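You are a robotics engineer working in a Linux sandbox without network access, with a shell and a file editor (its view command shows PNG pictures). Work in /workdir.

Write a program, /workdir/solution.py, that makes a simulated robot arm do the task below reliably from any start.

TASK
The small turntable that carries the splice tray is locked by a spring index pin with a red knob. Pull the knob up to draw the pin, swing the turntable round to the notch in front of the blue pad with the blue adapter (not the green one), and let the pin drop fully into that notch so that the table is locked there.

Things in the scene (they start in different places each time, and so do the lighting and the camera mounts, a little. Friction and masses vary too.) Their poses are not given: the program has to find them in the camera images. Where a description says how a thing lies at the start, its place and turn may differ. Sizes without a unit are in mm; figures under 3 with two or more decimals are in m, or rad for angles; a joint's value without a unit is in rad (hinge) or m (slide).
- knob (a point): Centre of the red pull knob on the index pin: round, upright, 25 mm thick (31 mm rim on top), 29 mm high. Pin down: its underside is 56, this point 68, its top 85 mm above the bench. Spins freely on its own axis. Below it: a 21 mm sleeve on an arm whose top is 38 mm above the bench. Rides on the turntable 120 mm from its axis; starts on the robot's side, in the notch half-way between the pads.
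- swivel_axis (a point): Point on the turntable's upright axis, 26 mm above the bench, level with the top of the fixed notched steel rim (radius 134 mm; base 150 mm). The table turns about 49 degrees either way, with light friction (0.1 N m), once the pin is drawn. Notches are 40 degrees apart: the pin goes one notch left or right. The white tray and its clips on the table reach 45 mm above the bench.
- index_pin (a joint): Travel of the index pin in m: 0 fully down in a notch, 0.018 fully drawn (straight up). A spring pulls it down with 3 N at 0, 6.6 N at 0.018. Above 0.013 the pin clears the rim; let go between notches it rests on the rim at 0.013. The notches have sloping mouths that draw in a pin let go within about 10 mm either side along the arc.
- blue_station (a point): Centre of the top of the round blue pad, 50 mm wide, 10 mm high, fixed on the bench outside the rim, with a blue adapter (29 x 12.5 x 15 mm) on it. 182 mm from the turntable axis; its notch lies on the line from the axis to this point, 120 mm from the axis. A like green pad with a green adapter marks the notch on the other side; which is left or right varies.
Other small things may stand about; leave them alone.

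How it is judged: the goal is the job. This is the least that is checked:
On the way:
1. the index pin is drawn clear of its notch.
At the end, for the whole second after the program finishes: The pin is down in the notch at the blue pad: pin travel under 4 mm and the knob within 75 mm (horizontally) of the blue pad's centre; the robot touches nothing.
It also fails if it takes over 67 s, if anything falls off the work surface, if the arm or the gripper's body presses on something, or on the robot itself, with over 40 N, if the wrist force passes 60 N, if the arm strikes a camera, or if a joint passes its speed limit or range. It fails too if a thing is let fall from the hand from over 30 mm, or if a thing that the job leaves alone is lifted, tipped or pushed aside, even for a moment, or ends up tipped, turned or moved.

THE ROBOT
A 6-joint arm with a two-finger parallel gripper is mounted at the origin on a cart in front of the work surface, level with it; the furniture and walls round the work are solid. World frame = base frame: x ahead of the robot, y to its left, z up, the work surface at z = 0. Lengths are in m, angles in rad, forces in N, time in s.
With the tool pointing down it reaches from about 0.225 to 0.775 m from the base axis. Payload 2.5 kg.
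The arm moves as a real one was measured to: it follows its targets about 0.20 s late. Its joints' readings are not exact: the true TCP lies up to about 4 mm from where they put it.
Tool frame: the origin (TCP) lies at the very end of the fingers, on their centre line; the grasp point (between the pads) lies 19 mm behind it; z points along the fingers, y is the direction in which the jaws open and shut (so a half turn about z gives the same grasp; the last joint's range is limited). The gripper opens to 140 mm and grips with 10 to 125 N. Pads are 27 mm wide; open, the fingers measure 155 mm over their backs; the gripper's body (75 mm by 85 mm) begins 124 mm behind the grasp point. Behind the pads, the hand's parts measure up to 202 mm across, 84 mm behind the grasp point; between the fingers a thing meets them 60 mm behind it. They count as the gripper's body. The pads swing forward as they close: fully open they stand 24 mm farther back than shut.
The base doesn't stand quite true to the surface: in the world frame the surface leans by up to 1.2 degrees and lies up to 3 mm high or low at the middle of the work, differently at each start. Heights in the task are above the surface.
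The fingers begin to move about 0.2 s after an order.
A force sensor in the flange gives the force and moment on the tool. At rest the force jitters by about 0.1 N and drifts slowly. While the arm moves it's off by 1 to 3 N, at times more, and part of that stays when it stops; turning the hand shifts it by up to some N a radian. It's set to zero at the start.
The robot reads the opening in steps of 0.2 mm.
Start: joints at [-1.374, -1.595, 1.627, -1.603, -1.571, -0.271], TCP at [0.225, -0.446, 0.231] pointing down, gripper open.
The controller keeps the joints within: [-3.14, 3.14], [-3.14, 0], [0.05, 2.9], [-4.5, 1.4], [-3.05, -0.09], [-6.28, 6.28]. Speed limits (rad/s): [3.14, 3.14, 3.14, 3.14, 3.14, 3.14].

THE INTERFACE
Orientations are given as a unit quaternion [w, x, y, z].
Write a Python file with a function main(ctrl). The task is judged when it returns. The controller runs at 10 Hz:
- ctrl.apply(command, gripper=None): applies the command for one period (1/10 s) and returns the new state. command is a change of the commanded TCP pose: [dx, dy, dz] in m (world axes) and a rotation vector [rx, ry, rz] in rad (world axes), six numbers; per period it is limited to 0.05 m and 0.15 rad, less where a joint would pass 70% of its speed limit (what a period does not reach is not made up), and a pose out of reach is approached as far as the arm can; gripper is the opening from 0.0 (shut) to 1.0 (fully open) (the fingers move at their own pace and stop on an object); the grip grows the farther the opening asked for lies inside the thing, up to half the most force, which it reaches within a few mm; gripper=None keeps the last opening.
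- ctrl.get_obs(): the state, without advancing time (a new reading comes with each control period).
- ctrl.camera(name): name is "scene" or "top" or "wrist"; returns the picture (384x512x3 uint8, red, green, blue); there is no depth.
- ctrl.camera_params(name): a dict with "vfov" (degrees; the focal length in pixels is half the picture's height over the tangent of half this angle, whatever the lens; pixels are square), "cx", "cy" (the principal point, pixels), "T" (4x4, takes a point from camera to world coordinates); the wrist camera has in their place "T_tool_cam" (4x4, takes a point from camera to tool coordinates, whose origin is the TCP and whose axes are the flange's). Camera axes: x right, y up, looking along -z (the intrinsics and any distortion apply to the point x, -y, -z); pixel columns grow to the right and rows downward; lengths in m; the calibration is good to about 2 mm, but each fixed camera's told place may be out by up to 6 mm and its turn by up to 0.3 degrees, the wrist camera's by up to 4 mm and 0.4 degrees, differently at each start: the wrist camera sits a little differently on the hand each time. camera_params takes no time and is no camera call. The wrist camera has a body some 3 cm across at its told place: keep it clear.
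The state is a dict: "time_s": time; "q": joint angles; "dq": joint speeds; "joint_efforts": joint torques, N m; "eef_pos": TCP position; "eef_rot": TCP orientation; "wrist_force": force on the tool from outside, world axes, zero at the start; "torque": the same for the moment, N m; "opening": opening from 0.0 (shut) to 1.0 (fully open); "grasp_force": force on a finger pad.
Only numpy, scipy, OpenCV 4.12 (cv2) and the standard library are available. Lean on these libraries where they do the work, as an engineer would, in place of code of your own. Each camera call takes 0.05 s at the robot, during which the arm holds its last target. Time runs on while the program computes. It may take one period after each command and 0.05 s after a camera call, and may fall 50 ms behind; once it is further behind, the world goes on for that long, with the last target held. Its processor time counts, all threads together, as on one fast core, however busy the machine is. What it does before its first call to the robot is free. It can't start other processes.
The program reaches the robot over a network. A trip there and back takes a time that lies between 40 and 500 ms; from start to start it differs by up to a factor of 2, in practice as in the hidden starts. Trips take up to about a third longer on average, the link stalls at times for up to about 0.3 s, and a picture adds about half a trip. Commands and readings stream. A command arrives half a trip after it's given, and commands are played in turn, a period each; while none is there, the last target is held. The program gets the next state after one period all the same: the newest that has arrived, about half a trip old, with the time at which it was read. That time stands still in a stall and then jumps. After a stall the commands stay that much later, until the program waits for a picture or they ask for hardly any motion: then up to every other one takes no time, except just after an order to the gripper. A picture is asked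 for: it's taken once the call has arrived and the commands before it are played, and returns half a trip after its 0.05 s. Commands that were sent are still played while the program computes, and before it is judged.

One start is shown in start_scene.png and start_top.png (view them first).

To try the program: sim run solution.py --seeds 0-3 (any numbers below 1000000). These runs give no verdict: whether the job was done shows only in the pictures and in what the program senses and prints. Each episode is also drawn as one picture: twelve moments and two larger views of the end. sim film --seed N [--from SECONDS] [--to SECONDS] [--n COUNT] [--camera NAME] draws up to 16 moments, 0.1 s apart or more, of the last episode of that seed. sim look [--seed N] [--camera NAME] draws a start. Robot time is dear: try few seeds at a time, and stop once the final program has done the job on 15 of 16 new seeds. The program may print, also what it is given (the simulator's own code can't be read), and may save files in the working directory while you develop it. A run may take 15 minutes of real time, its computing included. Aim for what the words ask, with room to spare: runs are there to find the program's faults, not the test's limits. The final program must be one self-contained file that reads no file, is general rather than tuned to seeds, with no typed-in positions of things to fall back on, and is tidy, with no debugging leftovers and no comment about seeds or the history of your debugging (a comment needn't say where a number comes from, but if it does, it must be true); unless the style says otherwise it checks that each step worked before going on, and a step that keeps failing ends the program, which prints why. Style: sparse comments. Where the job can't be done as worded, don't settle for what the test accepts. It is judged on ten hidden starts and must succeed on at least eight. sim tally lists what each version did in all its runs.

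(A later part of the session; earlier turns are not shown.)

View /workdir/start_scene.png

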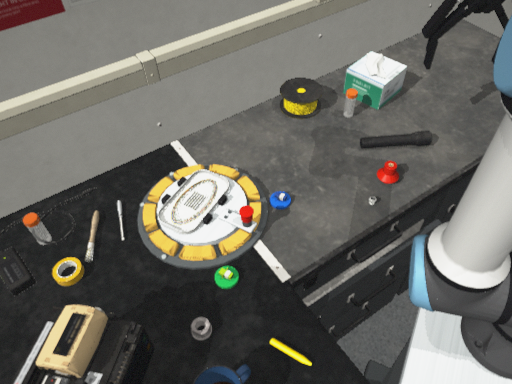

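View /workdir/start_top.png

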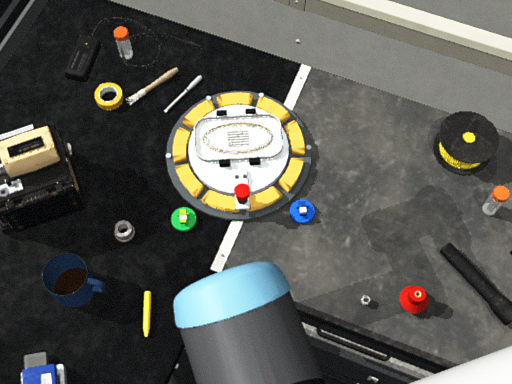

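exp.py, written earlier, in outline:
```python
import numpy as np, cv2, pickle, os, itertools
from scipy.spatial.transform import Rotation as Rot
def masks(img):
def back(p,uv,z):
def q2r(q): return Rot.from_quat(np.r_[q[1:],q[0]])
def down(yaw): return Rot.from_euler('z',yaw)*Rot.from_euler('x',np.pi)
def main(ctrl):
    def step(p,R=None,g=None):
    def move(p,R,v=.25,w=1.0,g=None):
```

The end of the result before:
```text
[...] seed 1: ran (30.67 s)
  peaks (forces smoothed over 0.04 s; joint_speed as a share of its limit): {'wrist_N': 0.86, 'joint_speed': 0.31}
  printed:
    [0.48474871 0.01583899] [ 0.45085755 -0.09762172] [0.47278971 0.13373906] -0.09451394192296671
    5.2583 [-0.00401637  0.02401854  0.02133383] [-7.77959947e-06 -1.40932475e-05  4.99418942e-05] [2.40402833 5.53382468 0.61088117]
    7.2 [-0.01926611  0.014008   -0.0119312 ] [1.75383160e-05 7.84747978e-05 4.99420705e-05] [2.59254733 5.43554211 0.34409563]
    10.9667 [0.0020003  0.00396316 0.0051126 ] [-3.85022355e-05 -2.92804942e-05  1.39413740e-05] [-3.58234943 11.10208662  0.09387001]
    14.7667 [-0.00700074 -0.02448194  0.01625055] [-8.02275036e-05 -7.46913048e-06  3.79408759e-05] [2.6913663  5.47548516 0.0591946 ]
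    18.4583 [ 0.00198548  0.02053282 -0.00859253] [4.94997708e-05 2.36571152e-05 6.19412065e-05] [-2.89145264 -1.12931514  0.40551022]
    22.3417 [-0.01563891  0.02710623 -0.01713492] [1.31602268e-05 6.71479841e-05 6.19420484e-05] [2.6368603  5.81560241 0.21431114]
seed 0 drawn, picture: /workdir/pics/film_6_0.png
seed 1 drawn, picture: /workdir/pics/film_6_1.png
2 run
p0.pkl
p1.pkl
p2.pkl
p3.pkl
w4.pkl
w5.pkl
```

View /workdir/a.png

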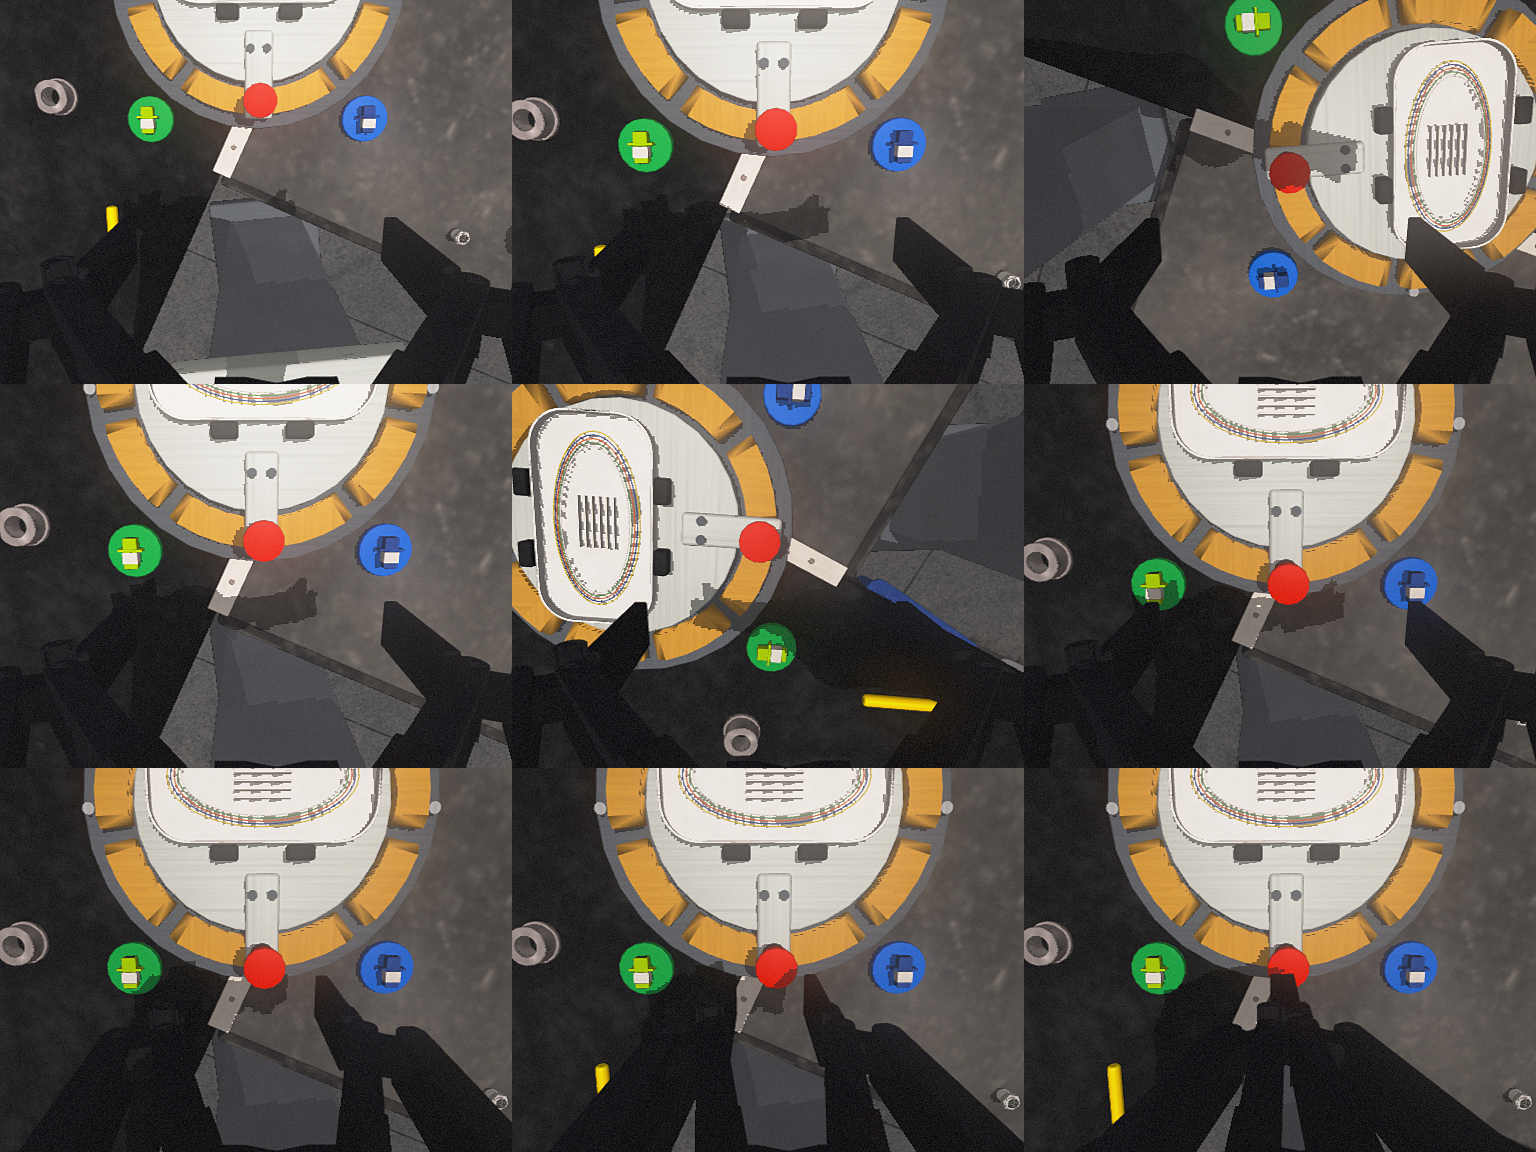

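```bash
cd /workdir; cat > ba.py <<'E'
import pickle,cv2,numpy as np,time
from scipy.spatial.transform import Rotation as Rot
from scipy.optimize import least_squares
from exp import q2r
def masks(img):
    h,s,v=cv2.split(cv2.cvtColor(cv2.GaussianBlur(img,(3,3),0),cv2.COLOR_RGB2HSV))
    return dict(red=((h<8)|(h>170))&(s>130)&(v>50), blue=(h>98)&(h<122)&(s>120)&(v>60), green=(h>35)&(h<85)&(s>110)&(v>50))
A=np.radians(40)
for fn in('w4','w5'):
  D=pickle.load(open('d/%s.pkl'%fn,'rb'));P=D['P'];f=192/np.tan(np.radians(P['vfov'])/2);Tc=P['T_tool_cam']
  yaw=D['yaw'];k=D['k'];side=np.sign(np.cross([np.cos(yaw),np.sin(yaw)],D['b']-k))
  M={'red':(np.array([0,0]),.0155,.081,.085),'blue':(np.array([.12-.182*np.cos(A),side*.182*np.sin(A)]),.025,0,.01),'green':(np.array([.12-.182*np.cos(A),-side*.182*np.sin(A)]),.025,0,.01)}
  obs=[];dbg=[]
  for vi,(im,o) in enumerate(D['V'][:6]):
    Rt=q2r(o['eef_rot']).as_matrix();pt=o['eef_pos'];d=im.copy()
    for ci,(c,m) in enumerate(masks(im).items()):
        X=np.r_[k,0]+Rot.from_euler('z',yaw).apply(np.r_[M[c][0],M[c][3]])
        x=Tc[:3,:3].T@(Rt.T@(X-pt)-Tc[:3,3]);uv=np.array([P['cx']+f*x[0]/-x[2],P['cy']-f*x[1]/-x[2]]);r=f*M[c][1]/-x[2]
        cs=[q for q in cv2.findContours(m.astype('u1'),cv2.RETR_EXTERNAL,cv2.CHAIN_APPROX_NONE)[0] if cv2.contourArea(q)>.5*np.pi*r*r and np.linalg.norm(q[:,0].mean(0)-uv)<1.5*r]
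        if not cs: continue
        q=cs[0][:,0];q=q[(q>0).all(1)&(q[:,0]<511)&(q[:,1]<383)];d[q[:,1],q[:,0]]=255
        obs.append((vi,ci,c,Rt,pt,np.c_[(q[:,0]-P['cx'])/f,-(q[:,1]-P['cy'])/f,-np.ones(len(q))]))
    dbg.append(d)
  cv2.imwrite(fn+'.png',np.vstack([np.hstack(dbg[:3]),np.hstack(dbg[3:])])[:,:,::-1])
  def res(x,use,dist,split=False):
    Rf=(Rot.from_rotvec([x[3],x[4],0])*Rot.from_euler('z',yaw+x[5])).as_matrix();pf=np.r_[k,.07]+x[:3]
    Rc=Tc[:3,:3]@Rot.from_rotvec(x[9:12]).as_matrix();pc=Tc[:3,3]+x[6:9];out=[]
    for vi,ci,c,Rt,pt,ray in obs:
        if vi not in use: continue
        ray=ray.copy();ray[:,:2]*=(1+x[16]+x[15]*(ray[:,:2]**2).sum(1))[:,None]
        o=Rf.T@(pt+Rt@pc-pf)+[0,0,.07];dd=ray@(Rf.T@Rt@Rc).T;s=dd[:,:2]/dd[:,2:]
        cen,r,z0,z1=M[c];a=o[:2]-cen-o[2]*s
        z=np.clip(-(a*s).sum(1)/((s*s).sum(1)+1e-12),z0,z1)
        out.append((np.linalg.norm(a+z[:,None]*s,axis=1)-r)*f/(o[2]-z1)+x[12+ci])
    if split: return out
    sig=np.r_[.02,.02,.004,.012,.012,.1,[.0025]*3,[.004]*3,[.5]*3,dist,dist*.1]
    return np.r_[np.concatenate(out)*.3,x/sig]
  print(fn,k)
  for use,dist in(((0,1,2,3,4,5),.1),((0,1,2,3,4,5),1e-5),((0,1,2,3,4),1e-5),((2,3,4),1e-5),((0,2,3),1e-5),((0,3,4),1e-5),((2,3),1e-5),((3,4),1e-5),((0,3),1e-5),((3,),1e-5)):
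    t=time.time();s=least_squares(res,np.zeros(17),args=(use,dist),loss='soft_l1',x_scale='jac')
    r=res(s.x,use,dist,True)
    print(use,(s.x[:3]*1e3).round(1),np.degrees(s.x[3:6]).round(2),(s.x[6:9]*1e3).round(1),np.degrees(s.x[9:12]).round(2),s.x[12:].round(3),np.concatenate(r).std().round(2),round(time.time()-t,2))
    if len(use)==6:print([round(q.std(),2) for q in r])
E
python3 ba.py 2>&1 | sed 's/np.float64//g'
```

```text
/workdir/ba.py:11: DeprecationWarning: Arrays of 2-dimensional vectors are deprecated. Use arrays of 3-dimensional vectors instead. (deprecated in NumPy 2.0)
  yaw=D['yaw'];k=D['k'];side=np.sign(np.cross([np.cos(yaw),np.sin(yaw)],D['b']-k))
w4 [0.48474871 0.01583899]
(0, 1, 2, 3, 4, 5) [   6.4   -7.2 -517.1] [ 1.3   1.26 -0.3 ] [80.7 -1.  -2. ] [ 2.84 -0.24 -0.28] [-1.067  1.103  0.755 -0.137 -0.582] 1.84 1.86
[(1.06), (2.81), (2.22), (1.38), (0.53), (0.62), (0.61), (0.44), (1.07), (0.3), (0.45), (0.4), (0.39), (3.22), (0.66), (2.45), (0.92), (2.91)]
(0, 1, 2, 3, 4, 5) [ 6.  -6.1  2.2] [-0.11  0.43 -0.35] [1.2 3.8 0.8] [ 0.3   0.09 -0.48] [ 1.254  1.834  1.22  -0.    -0.   ] 3.89 0.55
[(0.31), (0.49), (0.56), (0.38), (0.69), (0.55), (0.37), (0.48), (0.42), (0.35), (0.7), (0.46), (0.48), (8.68), (0.58), (0.76), (2.46), (7.57)]
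(0, 1, 2, 3, 4) [ 5.9 -6.   2.8] [-0.09  0.4   0.06] [1.4 3.3 0.9] [ 0.26 -0.04 -0.12] [ 1.354  1.752  0.783 -0.    -0.   ] 2.77 0.5
(2, 3, 4) [ 5.9 -6.   2.3] [-0.04  0.35  0.19] [0.8 3.4 0.8] [ 0.37 -0.02  0.01] [ 1.393  1.854  0.773 -0.    -0.   ] 3.49 0.3
(0, 2, 3) [ 6.  -5.9  2.8] [-0.2   0.53  0.03] [2.2 3.  1. ] [ 0.12 -0.09 -0.14] [ 1.329  1.528  0.671  0.    -0.   ] 0.47 0.3
(0, 3, 4) [ 6.  -5.9  2.8] [-0.14  0.34  0.07] [1.  3.  0.9] [ 0.33 -0.09 -0.14] [ 1.261  1.846  0.835 -0.    -0.   ] 3.54 0.33
(2, 3) [ 5.9 -6.   2.6] [-0.11  0.54  0.16] [1.7 3.4 0.9] [ 0.19 -0.02  0.01] [ 1.399  1.556  0.631  0.    -0.   ] 0.46 0.25
(3, 4) [ 6.  -6.   2.1] [-0.15  0.21  0.21] [0.  3.3 0.8] [ 0.55 -0.03  0.01] [ 1.261  2.119  0.826 -0.    -0.   ] 4.12 0.3
(0, 3) [ 3.7 -2.8  3. ] [-0.23  0.69  0.03] [-0.1 -0.   1. ] [ 0.04 -0.12 -0.15] [ 1.166  1.561  0.725 -0.    -0.   ] 0.46 0.21
(3,) [ 3.9 -2.2  2.7] [-0.08  0.73  0.14] [-0.1 -0.   0.9] [0.06 0.02 0.  ] [ 1.173  1.642  0.678  0.    -0.   ] 0.46 0.11
w5 [ 0.46799415 -0.19967092]
(0, 1, 2, 3, 4, 5) [ -1.7   1.6 -34.7] [ 0.63 -0.36  1.24] [ 9.3 -2.5 -2. ] [ 0.48 -0.42 -0.09] [ 0.41   1.129  1.376 -0.052 -0.097] 2.75 0.65
[(0.57), (0.73), (0.91), (0.44), (0.48), (0.56), (0.36), (0.46), (0.55), (0.31), (0.48), (0.58), (0.44), (0.41), (0.55), (1.11), (6.22), (5.85)]
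(0, 1, 2, 3, 4, 5) [-1.5  1.6  2.4] [ 0.6 -0.4  1.2] [ 2.  -0.9  0.8] [ 0.24 -0.21 -0.12] [ 1.199  1.127  1.391 -0.    -0.   ] 3.1 0.52
[(0.38), (0.44), (0.43), (0.55), (0.44), (0.55), (0.43), (0.36), (0.64), (0.35), (0.49), (0.59), (0.46), (0.53), (0.5), (1.29), (7.02), (6.63)]
(0, 1, 2, 3, 4) [-1.6  1.6  3. ] [ 0.58 -0.36  1.16] [ 2.3 -0.7  1. ] [ 0.19 -0.19 -0.15] [ 1.35   0.921  1.188  0.    -0.   ] 0.45 0.45
(2, 3, 4) [-1.7  1.6  2.7] [ 0.61 -0.34  1.26] [ 1.7 -0.5  0.9] [ 0.3  -0.15 -0.03] [ 1.443  0.949  1.173  0.    -0.   ] 0.44 0.34
(0, 2, 3) [-1.4  1.5  2.9] [ 0.54 -0.26  1.2 ] [ 2.6 -0.5  1. ] [ 0.14 -0.18 -0.12] [ 1.289  0.814  1.22   0.    -0.   ] 0.43 0.27
(0, 3, 4) [-1.7  1.7  2.9] [ 0.69 -0.31  1.17] [ 2.3 -0.5  1. ] [ 0.15 -0.14 -0.12] [ 1.325  0.969  1.066  0.    -0.   ] 0.44 0.27
(2, 3) [-1.5  1.5  2.7] [ 0.63 -0.24  1.28] [ 2.  -0.1  0.9] [ 0.25 -0.09 -0.02] [ 1.343  0.839  1.262  0.    -0.   ] 0.43 0.16
(3, 4) [-1.7  1.6  2.7] [ 0.68 -0.33  1.25] [ 1.9 -0.4  0.9] [ 0.24 -0.12 -0.03] [ 1.392  1.044  1.054  0.    -0.   ] 0.43 0.19
(0, 3) [-4.8  1.9  2.9] [ 0.65 -0.08  1.2 ] [0.1 0.  1. ] [-0.01 -0.19 -0.11] [ 1.138  0.85   1.119 -0.    -0.   ] 0.41 0.23
(3,) [-4.4  2.4  2.8] [ 0.79 -0.03  1.27] [0.1 0.  0.9] [ 0.02 -0.06 -0.01] [ 1.133  0.903  1.122  0.    -0.   ] 0.41 0.15
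```

```bash
cd /workdir; cat > solution.py <<'E'
"""Draw the turntable's index pin, swing it to the blue pad's notch and lock it there."""
import itertools
from collections import namedtuple

import cv2
import numpy as np
from numpy.linalg import norm
from scipy.optimize import least_squares
from scipy.spatial.transform import Rotation as Rot

# Fixture frame: origin on the bench under the starting knob, x towards the axis, z up.
PIN_RADIUS = 0.120
PAD_RADIUS = 0.182
PITCH = np.radians(40)
Disc = namedtuple("Disc", "radius bottom top")
DISCS = {"red": Disc(0.0155, 0.081, 0.085),
         "blue": Disc(0.025, 0.0, 0.010),
         "green": Disc(0.025, 0.0, 0.010)}
KNOB_MIDDLE = 0.072

GRIP_HEIGHT = 0.063
HOVER_HEIGHT = 0.115
TRAVEL_HEIGHT = 0.23
DRAW = 0.0158
JAW_SPAN = 0.140
JAWS_READY = 0.060 / JAW_SPAN
JAWS_GRIP = 0.020 / JAW_SPAN
FORCE_LIMIT = 22.0
PERIOD = 0.1
ATTEMPT_DEADLINE = 44.0

Outline = namedtuple("Outline", "colour tool_pos tool_rot rays")


class Failure(Exception):
    pass


def on_arc(angle, radius, z):
    """Fixture-frame point `angle` round the axis from the starting notch, positive to the left."""
    return np.array([PIN_RADIUS - radius * np.cos(angle), radius * np.sin(angle), z])


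def pointing_down(yaw):
    return Rot.from_euler("xz", [np.pi, yaw])


def tool_pose(obs):
    return np.array(obs["eef_pos"]), Rot.from_quat(np.roll(obs["eef_rot"], -1))


class Arm:
    def __init__(self, ctrl):
        self.ctrl = ctrl
        self.obs = ctrl.get_obs()
        self.pos, self.rot = tool_pose(self.obs)
        self.force_zero = np.zeros(3)

    def step(self, pos=None, rot=None, jaws=None):
        pos = self.pos if pos is None else pos
        rot = self.rot if rot is None else rot
        self.obs = self.ctrl.apply(np.r_[pos - self.pos, (rot * self.rot.inv()).as_rotvec()], jaws)
        self.pos, self.rot = pos, rot

    def force(self):
        return self.obs["wrist_force"] - self.force_zero

    def steady_force(self):
        readings = []
        for _ in range(3):
            self.step()
            readings.append(self.force())
        return np.mean(readings, axis=0)

    def tare(self):
        self.force_zero = self.force_zero + self.steady_force()

    def follow(self, path, duration, guarded=False):
        """Ease along path(0..1) -> (pos, rot); when guarded, back up and fail on a hard contact."""
        count = max(2, int(np.ceil(duration / PERIOD)))
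        trail = []
        for t in np.arange(1, count + 1) / count:
            trail.append((self.pos, self.rot))
            self.step(*path(t * t * (3 - 2 * t)))
            if guarded and norm(self.force()) > FORCE_LIMIT:
                force = self.force()
                self.step(*min(trail, key=lambda pose: norm(pose[0] - self.obs["eef_pos"])))
                raise Failure(f"unexpected contact, force {force.round(1)} N")

    def move(self, pos, rot=None, speed=0.25, guarded=False):
        pos0, rot0 = self.pos, self.rot
        turn = np.zeros(3) if rot is None else (rot * rot0.inv()).as_rotvec()
        duration = 1.5 * max(norm(pos - pos0) / speed, norm(turn) / 1.3)
        self.follow(lambda s: (pos0 + s * (pos - pos0), Rot.from_rotvec(s * turn) * rot0),
                    duration, guarded)

    def settle(self):
        for _ in range(30):
            self.step()
            pos, rot = tool_pose(self.obs)
            if (norm(pos - self.pos) < 0.0003 and (rot * self.rot.inv()).magnitude() < 0.001
                    and norm(self.obs["dq"]) < 0.01):
                return
        raise Failure("the arm does not reach its target")

    def set_jaws(self, opening):
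        """Order an opening, wait until the fingers have moved and stopped; returns the gap."""
        start = last = self.obs["opening"]
        since = self.obs["time_s"]
        self.step(jaws=opening)
        for _ in range(35):
            self.step()
            now = self.obs["opening"]
            if abs(now - last) > 0.002:
                last, since = now, self.obs["time_s"]
            begun = abs(now - start) > 0.02 or abs(now - opening) < 0.02
            if begun and self.obs["time_s"] - since > 0.25:
                break
        return self.obs["opening"] * JAW_SPAN


def focal(params, image):
    return image.shape[0] / 2 / np.tan(np.radians(params["vfov"]) / 2)


def pixel_rays(params, f, pixels):
    pixels = np.atleast_2d(pixels)
    return np.c_[(pixels[:, 0] - params["cx"]) / f, (params["cy"] - pixels[:, 1]) / f,
                 -np.ones(len(pixels))]


def colour_contours(image):
    h, s, v = cv2.split(cv2.cvtColor(cv2.GaussianBlur(image, (3, 3), 0), cv2.COLOR_RGB2HSV))
    masks = {"red": ((h < 8) | (h > 170)) & (s > 130) & (v > 50),
             "blue": (h > 98) & (h < 122) & (s > 120) & (v > 60),
             "green": (h > 35) & (h < 85) & (s > 110) & (v > 50)}
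    found = {}
    for colour, mask in masks.items():
        contours, _ = cv2.findContours(mask.astype(np.uint8), cv2.RETR_EXTERNAL, cv2.CHAIN_APPROX_NONE)
        found[colour] = [c[:, 0] for c in contours if cv2.contourArea(c) > 40]
    return found


def locate_roughly(ctrl, camera):
    """Find the red/blue/green triple with the fixture's shape: (knob xy, yaw, blue side) or None."""
    image, params = ctrl.camera(camera), ctrl.camera_params(camera)
    f, T = focal(params, image), np.array(params["T"])
    spots = {}
    for colour, contours in colour_contours(image).items():
        disc, spots[colour] = DISCS[colour], []
        height = KNOB_MIDDLE if colour == "red" else disc.top
        for contour in contours:
            centre, radius = cv2.minEnclosingCircle(contour)
            ray = T[:3, :3] @ pixel_rays(params, f, centre)[0]
            depth = (height - T[2, 3]) / ray[2]
            if 0.6 < radius * depth / f / disc.radius < 1.6:
                spots[colour].append((T[:3, 3] + depth * ray)[:2])

    best, best_error = None, 0.02
    for triple in itertools.product(spots["red"], spots["blue"], spots["green"]):
        seen = np.array(triple) @ [1, 1j]
        for side in (1, -1):
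            model = np.array([np.zeros(3), on_arc(side * PITCH, PAD_RADIUS, 0),
                              on_arc(-side * PITCH, PAD_RADIUS, 0)]) @ [1, 1j, 0]
            yaw = np.angle(np.vdot(model - model.mean(), seen - seen.mean()))
            shifts = seen - model * np.exp(1j * yaw)
            error = np.abs(shifts - shifts.mean()).max()
            knob_on_robot_side = np.cos(yaw - np.angle(seen[0])) > 0
            if knob_on_robot_side and error < best_error:
                best, best_error = (triple[0], yaw, side), error
    return best


class Fixture:
    """The turntable's pose and the wrist camera's mounting error, fitted to outlines of the discs."""

    # Fixture shift and turn, camera shift and turn, outline bias in pixels for each colour.
    PRIOR = np.r_[0.02, 0.02, 0.004, 0.012, 0.012, 0.1, [0.0025] * 3, [0.004] * 3, [0.7] * 3]

    def __init__(self, ctrl, knob_xy, yaw, side):
        self.ctrl, self.side = ctrl, side
        self.params = ctrl.camera_params("wrist")
        self.rough_pos, self.rough_yaw = np.r_[knob_xy, 0], yaw
        self.x = np.zeros(len(self.PRIOR))
        self.knob = np.zeros(2)
        self.f = None

    def frame(self, x):
        return self.rough_pos + x[:3], Rot.from_euler("zxy", [self.rough_yaw + x[5], x[3], x[4]])

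    def world(self, point):
        pos, rot = self.frame(self.x)
        return pos + rot.apply(point)

    def hand(self, yaw=0.0):
        return self.frame(self.x)[1] * pointing_down(yaw)

    def camera(self, x, tool_pos, tool_rot):
        """Position and rotation matrix of the wrist camera in the fixture frame."""
        pos, rot = self.frame(x)
        mount = np.array(self.params["T_tool_cam"])
        to_fixture = rot.as_matrix().T
        return (to_fixture @ (tool_pos + tool_rot @ (mount[:3, 3] + x[6:9]) - pos),
                to_fixture @ tool_rot @ mount[:3, :3] @ Rot.from_rotvec(x[9:12]).as_matrix())

    def foot(self, colour, knob):
        if colour == "red":
            return on_arc(knob[0], PIN_RADIUS, knob[1])
        return on_arc(self.side * PITCH * (1 if colour == "blue" else -1), PAD_RADIUS, 0)

    def misfit(self, outline, x, knob):
        """Distance in pixels of each outline point from the silhouette of its disc."""
        disc = DISCS[outline.colour]
        eye, axes = self.camera(x, outline.tool_pos, outline.tool_rot)
        eye = eye - self.foot(outline.colour, knob)
        rays = outline.rays @ axes.T
        slope = rays[:, :2] / rays[:, 2:]
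        base = eye[:2] - eye[2] * slope
        z = np.clip(-(base * slope).sum(1) / ((slope ** 2).sum(1) + 1e-12), disc.bottom, disc.top)
        gap = norm(base + z[:, None] * slope, axis=1) - disc.radius
        return gap * self.f / (eye[2] - disc.top) + x[12 + list(DISCS).index(outline.colour)]

    def look(self, arm, angle, yaw, height, back, reach=0.04):
        """Picture the arc at `angle`; returns the round outlines near where the discs should be."""
        offset = back * np.array([np.cos(yaw), np.sin(yaw), 0])
        arm.move(self.world(on_arc(angle, PIN_RADIUS, height) - offset), self.hand(yaw))
        arm.settle()
        image = self.ctrl.camera("wrist")
        self.f = focal(self.params, image)
        arm.step()
        tool_pos, tool_rot = tool_pose(arm.obs)
        eye, axes = self.camera(self.x, tool_pos, tool_rot.as_matrix())
        outlines = []
        for colour, contours in colour_contours(image).items():
            disc, options = DISCS[colour], []
            top = self.foot(colour, self.knob) + [0, 0, disc.top]
            for contour in contours:
                centre, radius = cv2.minEnclosingCircle(contour)
                ray = axes @ pixel_rays(self.params, self.f, centre)[0]
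                depth = (top[2] - eye[2]) / ray[2]
                distance = norm(eye + depth * ray - top)
                if (distance < reach and 0.8 < radius * depth / self.f / disc.radius < 1.35
                        and cv2.contourArea(contour) > 0.7 * np.pi * radius ** 2):
                    options.append((distance, contour))
            if options:
                points = min(options, key=lambda option: option[0])[1]
                inside = (points > 0).all(1) & (points < np.array(image.shape[1::-1]) - 1).all(1)
                outlines.append(Outline(colour, tool_pos, tool_rot.as_matrix(),
                                        pixel_rays(self.params, self.f, points[inside][::2])))
        return outlines

    def fit_pose(self, outlines):
        """Refit the fixture and the camera; returns the median misfit of each outline."""
        def residuals(x):
            return np.concatenate([self.misfit(o, x, self.knob) for o in outlines])

        def robust(x, scale):
            r = residuals(x)
            return np.r_[0.5 * r / (1 + (r / scale) ** 2) ** 0.4, x / self.PRIOR]

        for scale in (30.0, 1.5):
            self.x = least_squares(robust, self.x, args=(scale,), x_scale=self.PRIOR,
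                                   ftol=1e-4, max_nfev=15).x
        return [np.median(np.abs(self.misfit(o, self.x, self.knob))) for o in outlines]

    def fit_knob(self, outlines):
        """Refit the knob's angle round the axis and the pin's travel."""
        outlines = [o for o in outlines if o.colour == "red"]
        if not outlines:
            raise Failure("the knob is not seen")
        fit = least_squares(lambda k: np.concatenate([self.misfit(o, self.x, k) for o in outlines]),
                            self.knob, x_scale=[0.01, 0.002], loss="soft_l1")
        if np.median(np.abs(fit.fun)) > 1.5:
            raise Failure("the knob's outline does not fit the turntable")
        self.knob = fit.x


def survey(ctrl, arm):
    for camera in ("top", "scene", "top"):
        rough = locate_roughly(ctrl, camera)
        if rough:
            break
    else:
        raise Failure("no fixed camera shows the knob between the two pads")
    fixture = Fixture(ctrl, *rough)
    arm.move(fixture.world([0, 0, TRAVEL_HEIGHT]), fixture.hand(-1.0), speed=0.3)

    # Turning the hand between views separates the camera's mounting error from the fixture's place.
    views = [(-1.4, 0.19, 0.0), (1.4, 0.17, 0.0), (0.0, 0.14, 0.04), (-0.7, 0.2, 0.04), (0.3, 0.2, 0.06)]
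    outlines = []
    for count, view in enumerate(views, 1):
        outlines += fixture.look(arm, 0.0, *view)
        colours = [o.colour for o in outlines]
        if count >= 3 and colours.count("red") >= 3 and {"blue", "green"} <= set(colours):
            misfits = fixture.fit_pose(outlines)
            if max(misfits) < 1.0:
                return fixture
            outlines.pop(int(np.argmax(misfits)))
    raise Failure("the wrist views do not agree on where the turntable is")


def grip_knob(arm, fixture):
    angle, travel = fixture.knob
    arm.step(jaws=JAWS_READY)
    arm.move(fixture.world(on_arc(angle, PIN_RADIUS, HOVER_HEIGHT)), fixture.hand(angle=0) if False else fixture.hand(), speed=0.1)
    arm.settle()
    if abs(arm.set_jaws(JAWS_READY) - JAWS_READY * JAW_SPAN) > 0.005:
        raise Failure("the jaws did not reach their opening")
    arm.tare()
    arm.move(fixture.world(on_arc(angle, PIN_RADIUS, GRIP_HEIGHT + travel)), speed=0.05, guarded=True)
    arm.settle()
    arm.tare()
    gap = arm.set_jaws(JAWS_GRIP)
    if not 0.023 < gap < 0.035:
        raise Failure(f"the jaws closed to {gap * 1000:.0f} mm, not on the knob")
E
cat > exp2.py <<'E'
import sys,os,pickle,numpy as np
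exec(open('/workdir/solution.py').read())
def main(ctrl):
    arm=Arm(ctrl); fx=survey(ctrl,arm); print(arm.obs['time_s'],(fx.x[:12]*1e3).round(1),fx.x[12:])
    grip_knob(arm,fx)
    R=fx.frame(fx.x)[1]; p0=arm.pos.copy()
    def show(tag):
        for i in range(7): arm.step()
        F=R.inv().apply(arm.steady_force())
        print(tag,round(arm.obs['time_s'],1),F.round(1),((arm.obs['eef_pos']-arm.pos)*1e3).round(2),round(arm.obs['opening']*140,1),round(arm.obs['grasp_force'],1)); return F
    show('grip')
    for d in ([.5,0,0],[-.5,0,0],[0,.5,0],[0,-.5,0],[0,1.2,0],[0,-1.2,0],[0,0,0],[0,0,5],[0,0,12],[0,0,16],[0,0,17],[0,0,18],[0,0,18.5],[0,0,19],[0,0,19.5],[0,0,16],[0,3,16],[0,0,16],[0,0,5],[0,0,1],[0,0,0]):
        arm.move(p0+R.apply(d)*1e-3,speed=.02); show(d)
E
sim run exp2.py --seeds 1-2
```

```text
seed 1: ran (49.8 s)
  peaks (forces smoothed over 0.04 s; joint_speed as a share of its limit): {'wrist_N': 12.96, 'joint_speed': 0.4}
  printed:
    13.7583 [ 6.5 -6.5  2.1 -0.8  8.2  7.   1.4  2.8  0.8  4.1 -1.8 -0.1] [1.07356862 1.14686548 0.63280213]
    grip 20.9 [-2.3  0.   6.2] [ 0.17 -0.03  0.37] 26.5 62.2
    [0.5, 0, 0] 22.1 [-5.   0.4  8.4] [-0.07  0.01  0.29] 26.5 62.4
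    [-0.5, 0, 0] 23.4 [0.6 0.4 4.4] [ 0.36 -0.07  0.37] 26.5 62.0
    [0, 0.5, 0] 24.6 [-2.3 -0.4  6.3] [ 0.16 -0.13  0.36] 26.5 62.2
    [0, -0.5, 0] 25.8 [-2.3  1.   6.5] [0.19 0.06 0.36] 26.5 62.2
    [0, 1.2, 0] 27.0 [-2.4 -3.   5.8] [ 0.12 -0.48  0.36] 26.5 62.2
    [0, -1.2, 0] 28.1 [-2.   1.1  6.3] [0.16 0.02 0.36] 26.5 62.2
    [0, 0, 0] 29.3 [-2.1 -0.2  6.1] [ 0.14 -0.16  0.34] 26.5 62.2
    [0, 0, 5] 30.8 [ 1.7 -0.2 -5.2] [-0.12 -0.04 -0.25] 26.5 61.2
    [0, 0, 12] 32.4 [ 1.9 -0.4 -6.6] [-0.13 -0.04 -0.32] 26.5 61.2
    [0, 0, 16] 33.7 [ 2.3 -0.7 -7.2] [-0.14 -0.02 -0.39] 26.5 61.2
    [0, 0, 17] 35.0 [ 2.4 -0.6 -7.3] [-0.13 -0.01 -0.35] 26.5 61.3
    [0, 0, 18] 36.1 [ 2.4 -0.4 -7.5] [-0.16 -0.02 -0.4 ] 26.5 61.3
    [0, 0, 18.5] 37.4 [ 2.5 -0.5 -7.6] [-0.17  0.   -0.41] 26.5 61.3
    [0, 0, 19] 38.6 [ 2.6 -0.7 -7.8] [-0.14  0.02 -0.36] 26.5 61.3
    [0, 0, 19.5] 39.8 [  4.2  -0.6 -12.5] [-0.26  0.02 -0.67] 26.5 61.4
    [0, 0, 16] 41.1 [ 2.5 -0.2 -6.9] [-0.13  0.01 -0.35] 26.5 61.9
    [0, 3, 16] 42.4 [ 2.7 -0.6 -6.8] [-0.15 -0.04 -0.38] 26.5 61.9
    [0, 0, 16] 43.7 [ 2.5  1.  -7.2] [-0.15  0.2  -0.39] 26.5 61.9
    [0, 0, 5] 45.6 [ 1.7  0.7 -4.6] [-0.09  0.14 -0.22] 26.5 62.0
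    [0, 0, 1] 46.9 [ 1.4  0.7 -3.8] [-0.11  0.14 -0.21] 26.5 62.1
    [0, 0, 0] 48.0 [-2.   0.8  6.6] [0.2  0.04 0.38] 26.5 63.0
seed 2: ran (50.99 s)
  peaks (forces smoothed over 0.04 s; joint_speed as a share of its limit): {'wrist_N': 12.5, 'joint_speed': 0.4}
  printed:
    14.6667 [-1.5  1.  -0.1 13.  -9.6 10.7  2.3 -0.4 -0.   3.7  1.   1.2] [1.22364021 0.943433   1.00461827]
    grip 22.1 [-1.8  0.2  5.5] [ 0.09 -0.11  0.33] 26.5 62.2
    [0.5, 0, 0] 23.4 [-4.5  0.3  7.6] [-0.11 -0.01  0.32] 26.5 62.4
    [-0.5, 0, 0] 24.5 [ 0.8 -0.2  3.9] [ 0.35 -0.27  0.39] 26.5 62.1
    [0, 0.5, 0] 25.7 [-1.6 -0.8  5.5] [ 0.09 -0.23  0.34] 26.5 62.2
    [0, -0.5, 0] 27.0 [-1.7  0.3  5.9] [ 0.14 -0.02  0.35] 26.5 62.3
    [0, 1.2, 0] 28.2 [-1.6 -1.4  5.4] [ 0.02 -0.4   0.34] 26.5 62.2
    [0, -1.2, 0] 29.3 [-1.6  0.5  5.7] [0.16 0.05 0.33] 26.5 62.3
    [0, 0, 0] 30.6 [-1.7 -0.7  5.5] [ 0.09 -0.24  0.35] 26.5 62.2
    [0, 0, 5] 32.0 [ 1.3 -0.4 -4.8] [-0.11 -0.02 -0.29] 26.5 61.3
    [0, 0, 12] 33.5 [ 2.1 -0.7 -6.4] [-0.13  0.04 -0.37] 26.5 61.2
    [0, 0, 16] 34.8 [ 2.1 -0.5 -7.3] [-0.15  0.03 -0.54] 26.5 61.2
    [0, 0, 17] 36.1 [ 2.7 -0.4 -7.5] [-0.17  0.05 -0.43] 26.5 61.3
    [0, 0, 18] 37.2 [ 2.8 -0.6 -7.6] [-0.17  0.03 -0.44] 26.5 61.3
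    [0, 0, 18.5] 38.4 [ 2.8 -0.5 -7.9] [-0.15  0.05 -0.44] 26.5 61.3
    [0, 0, 19] 39.7 [ 2.8 -0.8 -8. ] [-0.19  0.03 -0.41] 26.5 61.3
    [0, 0, 19.5] 40.8 [  3.8  -0.9 -11.8] [-0.26  0.1  -0.68] 26.5 61.4
    [0, 0, 16] 42.1 [ 2.3 -0.  -6.9] [-0.1   0.11 -0.3 ] 26.5 61.8
    [0, 3, 16] 43.4 [ 2.6 -0.7 -7. ] [-0.13 -0.07 -0.35] 26.5 61.8
    [0, 0, 16] 44.8 [ 2.6  0.7 -6.9] [-0.1   0.32 -0.42] 26.5 61.8
    [0, 0, 5] 46.6 [ 1.8  0.9 -4.7] [-0.09  0.2  -0.23] 26.5 62.0
    [0, 0, 1] 48.0 [ 1.5  0.7 -3.8] [-0.08  0.19 -0.18] 26.5 62.1
    [0, 0, 0] 49.1 [-1.6  0.9  5.5] [ 0.14 -0.03  0.34] 26.5 62.9
seed 1 drawn, picture: /workdir/pics/film_8_1.png
seed 2 drawn, picture: /workdir/pics/film_8_2.png
2 run
```

```bash
cd /workdir; sim film --seed 1 --from 17 --to 40 --n 6 --camera wrist
```

View /workdir/pics/film_8_1.png

```text
picture: /workdir/pics/part_0_1.png
```

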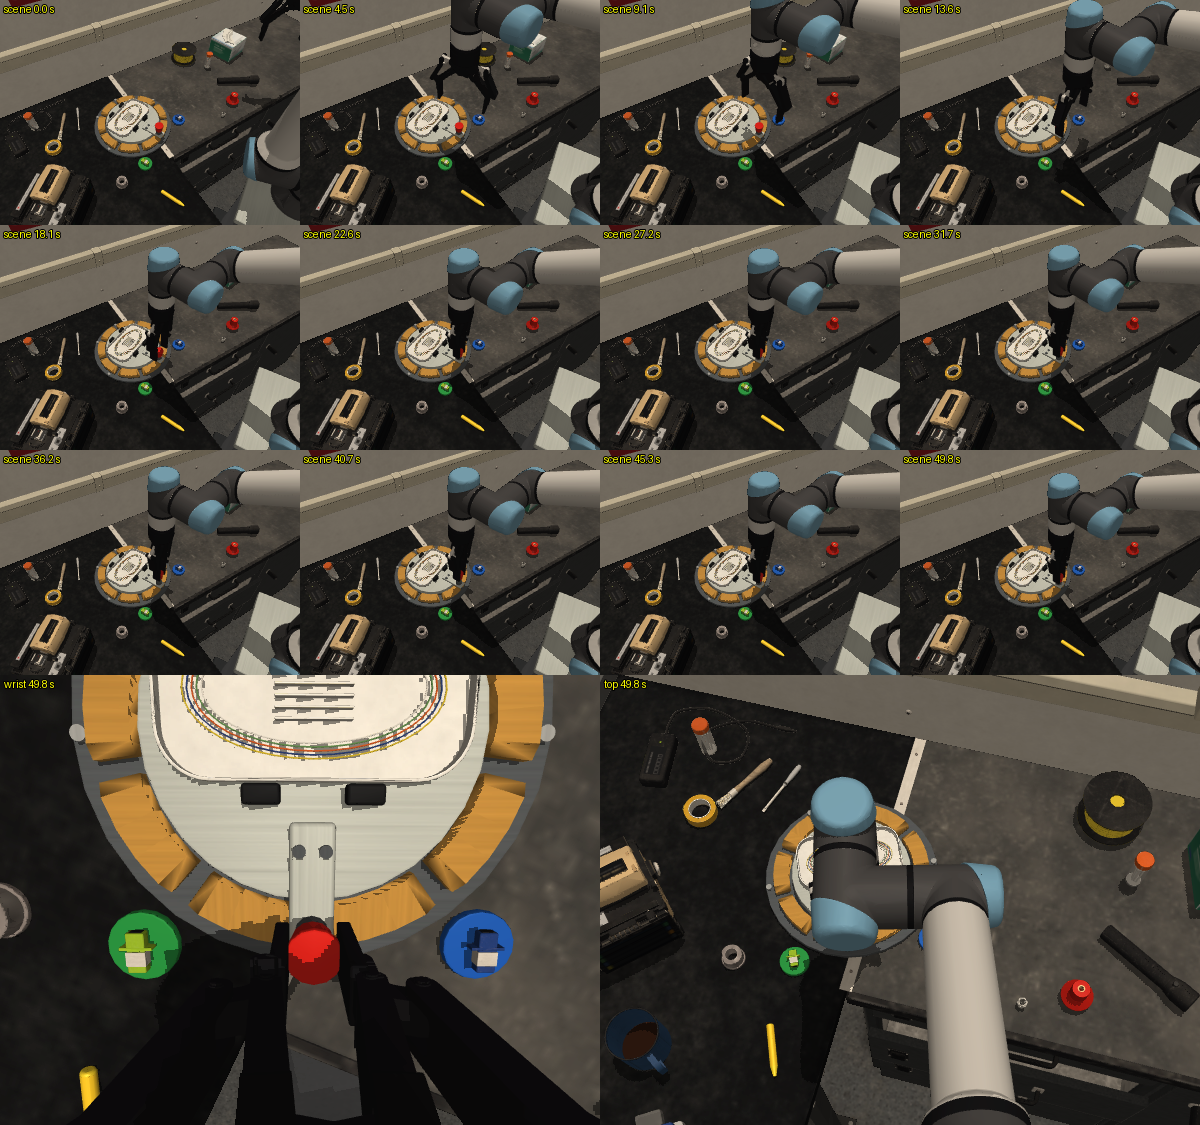

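```bash
cd /workdir; python3 - <<'E'
s=open('solution.py').read()
s=s[:s.index('def grip_knob')]
def rep(a,b):
    global s
    assert s.count(a)==1,a
    s=s.replace(a,b)
rep('''KNOB_MIDDLE = 0.072
''','''KNOB_BODY = Disc(0.0125, 0.056, 0.080)
KNOB_MIDDLE = 0.072
''')
rep('Disc(0.0155, 0.081, 0.085)','Disc(0.0155, 0.080, 0.085)')
rep('DRAW = 0.0158\n','''DRAW = 0.017  # the arm and fingers give about 1 mm of this, leaving the pin between rim and stop
MOUTH = 0.011
SEAT = 0.001
TRIAL_SWING = 0.05
''')
rep('''    def settle(self):''','''    def settle(self, tolerance=0.0003):''')
rep('''            if (norm(pos - self.pos) < 0.0003 and (rot * self.rot.inv()).magnitude() < 0.001
''','''            if (norm(pos - self.pos) < tolerance and (rot * self.rot.inv()).magnitude() < 5 * tolerance
''')
rep('''PERIOD = 0.1
''','''LOADED_TOLERANCE = 0.0025
PERIOD = 0.1
''')
rep('''        z = np.clip(-(base * slope).sum(1) / ((slope ** 2).sum(1) + 1e-12), disc.bottom, disc.top)
        gap = norm(base + z[:, None] * slope, axis=1) - disc.radius
''','''        nearest = -(base * slope).sum(1) / ((slope ** 2).sum(1) + 1e-12)
        parts = [disc, KNOB_BODY] if outline.colour == "red" else [disc]
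        gap = np.min([norm(base + np.clip(nearest, p.bottom, p.top)[:, None] * slope, axis=1) - p.radius
                      for p in parts], axis=0)
''')
rep('''    def hand(self''','''    def over_arc(self, angle, height):
        return self.world(on_arc(angle, PIN_RADIUS, height))

    def hand(self''')
rep('''        self.ctrl, self.side = ctrl, side
''','''        self.ctrl = ctrl
        self.goal = side * PITCH
''')
rep('''on_arc(self.side * PITCH * (1 if colour == "blue" else -1), PAD_RADIUS, 0)''','''on_arc(self.goal if colour == "blue" else -self.goal, PAD_RADIUS, 0)''')
rep('''        self.knob = np.zeros(2)
''','''        self.knob = np.zeros(2)  # angle round the axis, pin travel
''')
rep('''yaw, height, back, reach=0.04):''','''yaw, height, back):''')
rep('''distance < reach and''','''distance < reach[colour] and''')
rep('''        outlines = []
        for colour, contours in colour_contours(image).items():
            disc, options''','''        reach = {"red": knob_reach, "blue": 0.04, "green": 0.04}
        outlines = []
        for colour, contours in colour_contours(image).items():
            disc, options''')
rep('''yaw, height, back):''','''yaw, height, back, knob_reach=0.04):''')
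s+='''def grip_knob(arm, fixture):
    angle, travel = fixture.knob
    arm.step(jaws=JAWS_READY)
    arm.move(fixture.over_arc(angle, HOVER_HEIGHT), fixture.hand(), speed=0.1)
    if abs(arm.set_jaws(JAWS_READY) - JAWS_READY * JAW_SPAN) > 0.005:
        raise Failure("the jaws did not reach their opening")
    arm.settle()
    arm.tare()
    arm.move(fixture.over_arc(angle, GRIP_HEIGHT + travel), speed=0.06, guarded=True)
    arm.settle()
    arm.tare()
    arm.set_jaws(JAWS_GRIP)
    check_grip(arm)


def check_grip(arm):
    gap = arm.obs["opening"] * JAW_SPAN
    if not (0.023 < gap < 0.034 and arm.obs["grasp_force"] > 10):
        raise Failure(f"the knob is not in the jaws (gap {gap * 1000:.0f} mm)")


def set_pin(arm, fixture, angle, lift):
    """Raise or lower the gripped knob; returns the force on the hand once there."""
    arm.move(fixture.over_arc(angle, GRIP_HEIGHT + lift), speed=0.016, guarded=True)
    arm.settle(LOADED_TOLERANCE)
    check_grip(arm)
    return arm.steady_force()


def swing(arm, fixture, start, end):
    """Carry the drawn knob along its arc; the knob spins freely, so the hand keeps its heading."""
    arm.follow(lambda s: (fixture.over_arc(start + s * (end - start), GRIP_HEIGHT + DRAW), arm.rot),
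               0.5 + abs(end - start) / 0.22, guarded=True)
    arm.settle(LOADED_TOLERANCE)
    check_grip(arm)
    return arm.steady_force()


def index_table(arm, fixture):
    start, goal = fixture.knob[0], fixture.goal
    grip_knob(arm, fixture)

    drawn = set_pin(arm, fixture, start, DRAW)
    if drawn[2] > -2.0:
        raise Failure(f"the pin's spring is not felt ({drawn[2]:.1f} N)")
    if abs(goal - start) > 2 * TRIAL_SWING:
        trial = start + np.copysign(TRIAL_SWING, goal - start)
        drag = norm((swing(arm, fixture, start, trial) - drawn)[:2])
        if drag > 8.0:
            raise Failure(f"the table is still locked ({drag:.1f} N)")
        start = trial
    swing(arm, fixture, start, goal)

    for lift in (MOUTH, SEAT):
        push = set_pin(arm, fixture, goal, lift)[2]
        if push > 12.0:
            raise Failure(f"the pin does not enter the notch ({push:.1f} N)")


def release(arm, fixture):
    if arm.set_jaws(JAWS_READY) < 0.05:
        raise Failure("the jaws do not open")
    rise = fixture.over_arc(0, HOVER_HEIGHT)[2] - arm.pos[2]
    arm.move(arm.pos + [0, 0, max(rise, 0)], speed=0.1)


def locked_at_goal(arm, fixture):
    """Measure the free knob from two sides, which gives its height as well as its angle."""
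    pos, rot = fixture.frame(fixture.x)
    x, y, _ = rot.inv().apply(arm.pos - pos)
    angle = np.arctan2(y, PIN_RADIUS - x)
    fixture.knob = np.array([angle, 0.0])
    fixture.fit_knob(fixture.look(arm, angle, 0.0, 0.125, 0.01, knob_reach=0.1)
                     + fixture.look(arm, angle, 0.0, 0.135, 0.11, knob_reach=0.1))
    off, travel = (fixture.knob[0] - fixture.goal) * PIN_RADIUS, fixture.knob[1]
    print(f"Knob {off * 1000:.1f} mm along the arc from the blue notch, pin travel {travel * 1000:.1f} mm.")
    return abs(off) < 0.004 and travel < 0.003


def main(ctrl):
    arm = Arm(ctrl)
    try:
        fixture = survey(ctrl, arm)
        for _ in range(3):
            try:
                index_table(arm, fixture)
            except Failure as failure:
                print(f"Attempt broken off: {failure}.")
            release(arm, fixture)
            if locked_at_goal(arm, fixture):
                print("The table is locked at the blue pad.")
                return
            if arm.obs["time_s"] > ATTEMPT_DEADLINE:
                break
        raise Failure("the pin is not down in the blue notch, and no time or attempts are left")
    except Failure as failure:
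        print(f"Stopped: {failure}.")
'''
open('solution.py','w').write(s)
E
cat > dbg.py <<'E'
exec(open('/workdir/solution.py').read())
def _w(name):
    f=globals()[name]
    def g(arm,*a):
        r=f(arm,*a); print(name,round(arm.obs['time_s'],1),[round(v,3) for v in a[1:]],arm.force().round(1),round(arm.obs['opening']*140,1)); return r
    globals()[name]=g
for n in('grip_knob','set_pin','swing','release'):_w(n)
_fp=Fixture.fit_pose
def fp(self,o):
    r=_fp(self,o);print('fit',self.rough_pos.round(3),round(self.rough_yaw,2),round(self.goal,1),(self.x[:12]*1e3).round(1),self.x[12:].round(1),[q.colour[0] for q in o],np.round(r,2));return r
Fixture.fit_pose=fp
E
sim run dbg.py --seeds 0-3
```

```text
seed 0: ran (38.57 s)
  peaks (forces smoothed over 0.04 s; joint_speed as a share of its limit): {'wrist_N': 7.74, 'joint_speed': 0.4}
  printed:
    fit [ 0.467 -0.199  0.   ] -0.27 0.7 [-0.3  1.9  2.7 10.2 -7.3 17.7  2.4 -0.8  1.   3.  -3.3 -0.9] [1.2 0.8 1. ] ['r', 'b', 'g', 'r', 'b', 'g', 'r', 'b', 'g'] [0.28 0.33 0.25 0.36 0.22 0.38 0.31 0.31 0.31]
    grip_knob 18.3 [] [-1.7  0.6  5.4] 26.5
    set_pin 20.8 [np.float64(0.0), 0.017] [ 2.3 -1.4 -7.6] 26.5
    swing 22.5 [np.float64(0.0), np.float64(0.05)] [ 2.6 -1.5 -7.2] 26.5
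    swing 26.9 [np.float64(0.05), np.float64(0.698)] [ 0.9 -3.3 -7.4] 26.5
    set_pin 28.4 [np.float64(0.698), 0.011] [ 0.7 -2.4 -5.6] 26.5
    set_pin 30.5 [np.float64(0.698), 0.001] [ 0.6 -2.  -3.9] 26.5
    release 32.5 [] [-0.1  0.2 -0.3] 59.9
    Knob -0.3 mm along the arc from the blue notch, pin travel -2.2 mm.
    The table is locked at the blue pad.
seed 1: ran (39.25 s)
  peaks (forces smoothed over 0.04 s; joint_speed as a share of its limit): {'wrist_N': 7.54, 'joint_speed': 0.4}
  printed:
    fit [0.484 0.016 0.   ] -0.1 -0.7 [ 6.6 -6.5  2.2  0.1  8.4  6.6  1.9  3.   0.9  2.9 -1.3 -0.3] [1.2 1.2 0.7] ['r', 'b', 'g', 'r', 'b', 'g', 'r', 'b', 'g'] [0.46 0.27 0.39 0.39 0.29 0.23 0.19 0.34 0.32]
    grip_knob 19.2 [] [-1.9 -0.3  6.3] 26.5
    set_pin 21.8 [np.float64(0.0), 0.017] [ 2.4 -0.5 -7.2] 26.5
    swing 23.5 [np.float64(0.0), np.float64(-0.05)] [ 2.3  0.7 -7.1] 26.5
    swing 27.9 [np.float64(-0.05), np.float64(-0.698)] [-2.5 -0.5 -7.2] 26.5
    set_pin 29.4 [np.float64(-0.698), 0.011] [-2.2 -0.8 -5.9] 26.5
    set_pin 31.3 [np.float64(-0.698), 0.001] [-3.2 -1.8 -2.1] 26.5
    release 33.4 [] [-0.2 -0.3 -0.7] 59.9
    Knob 0.9 mm along the arc from the blue notch, pin travel -0.2 mm.
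    The table is locked at the blue pad.
seed 2: ran (42.87 s)
  peaks (forces smoothed over 0.04 s; joint_speed as a share of its limit): {'wrist_N': 7.49, 'joint_speed': 0.4}
  printed:
    fit [ 0.511 -0.127  0.   ] -0.26 -0.7 [ -1.5   1.    0.   13.2 -10.   10.6   2.7  -0.4   0.    2.9   1.    1.1] [1.4 1.  1. ] ['r', 'b', 'g', 'r', 'b', 'g', 'r', 'b', 'g'] [0.37 0.31 0.57 0.33 0.46 0.41 0.26 0.29 0.31]
    grip_knob 20.8 [] [-1.6  0.5  5.2] 26.5
    set_pin 23.4 [np.float64(0.0), 0.017] [ 2.3 -1.2 -7.3] 26.5
    swing 25.2 [np.float64(0.0), np.float64(-0.05)] [ 2.5  0.1 -7.3] 26.5
    swing 29.8 [np.float64(-0.05), np.float64(-0.698)] [-1.   0.6 -7.2] 26.5
    set_pin 31.6 [np.float64(-0.698), 0.011] [-0.7  0.5 -5.8] 26.5
    set_pin 33.6 [np.float64(-0.698), 0.001] [-1.3  0.2 -2.9] 26.5
    release 35.8 [] [-0.1  0.  -0.5] 59.9
    Knob 0.8 mm along the arc from the blue notch, pin travel -1.2 mm.
    The table is locked at the blue pad.
seed 3: ran (42.62 s)
  peaks (forces smoothed over 0.04 s; joint_speed as a share of its limit): {'wrist_N': 7.25, 'joint_speed': 0.4}
  printed:
    fit [ 0.412 -0.227  0.   ] 0.26 -0.7 [  5.4   4.3  -1.6   2.9 -23.3   4.    0.7   0.2  -0.6   1.6  -2.2   0.5] [1.2 1.  1. ] ['r', 'b', 'g', 'r', 'b', 'g', 'r', 'b', 'g'] [0.31 0.34 0.37 0.41 0.44 0.27 0.2  0.32 0.29]
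    grip_knob 20.4 [] [-0.9 -0.4  4.9] 26.3
    set_pin 23.1 [np.float64(0.0), 0.017] [ 1.6 -0.3 -7.2] 26.3
    swing 25.0 [np.float64(0.0), np.float64(-0.05)] [ 0.5  1.1 -7.2] 26.3
    swing 29.7 [np.float64(-0.05), np.float64(-0.698)] [-1.6 -1.  -6.9] 26.3
    set_pin 31.5 [np.float64(-0.698), 0.011] [-1.4 -1.4 -5.5] 26.3
    set_pin 33.6 [np.float64(-0.698), 0.001] [-1.6 -1.  -3.6] 26.3
    release 35.8 [] [ 0.2 -0.2 -0.2] 59.9
    Knob 0.7 mm along the arc from the blue notch, pin travel -1.4 mm.
    The table is locked at the blue pad.
seed 0 drawn, picture: /workdir/pics/film_12_0.png
seed 1 drawn, picture: /workdir/pics/film_12_1.png
seed 2 drawn, picture: /workdir/pics/film_12_2.png
seed 3 drawn, picture: /workdir/pics/film_12_3.png
4 run
```

View /workdir/pics/film_12_3.png

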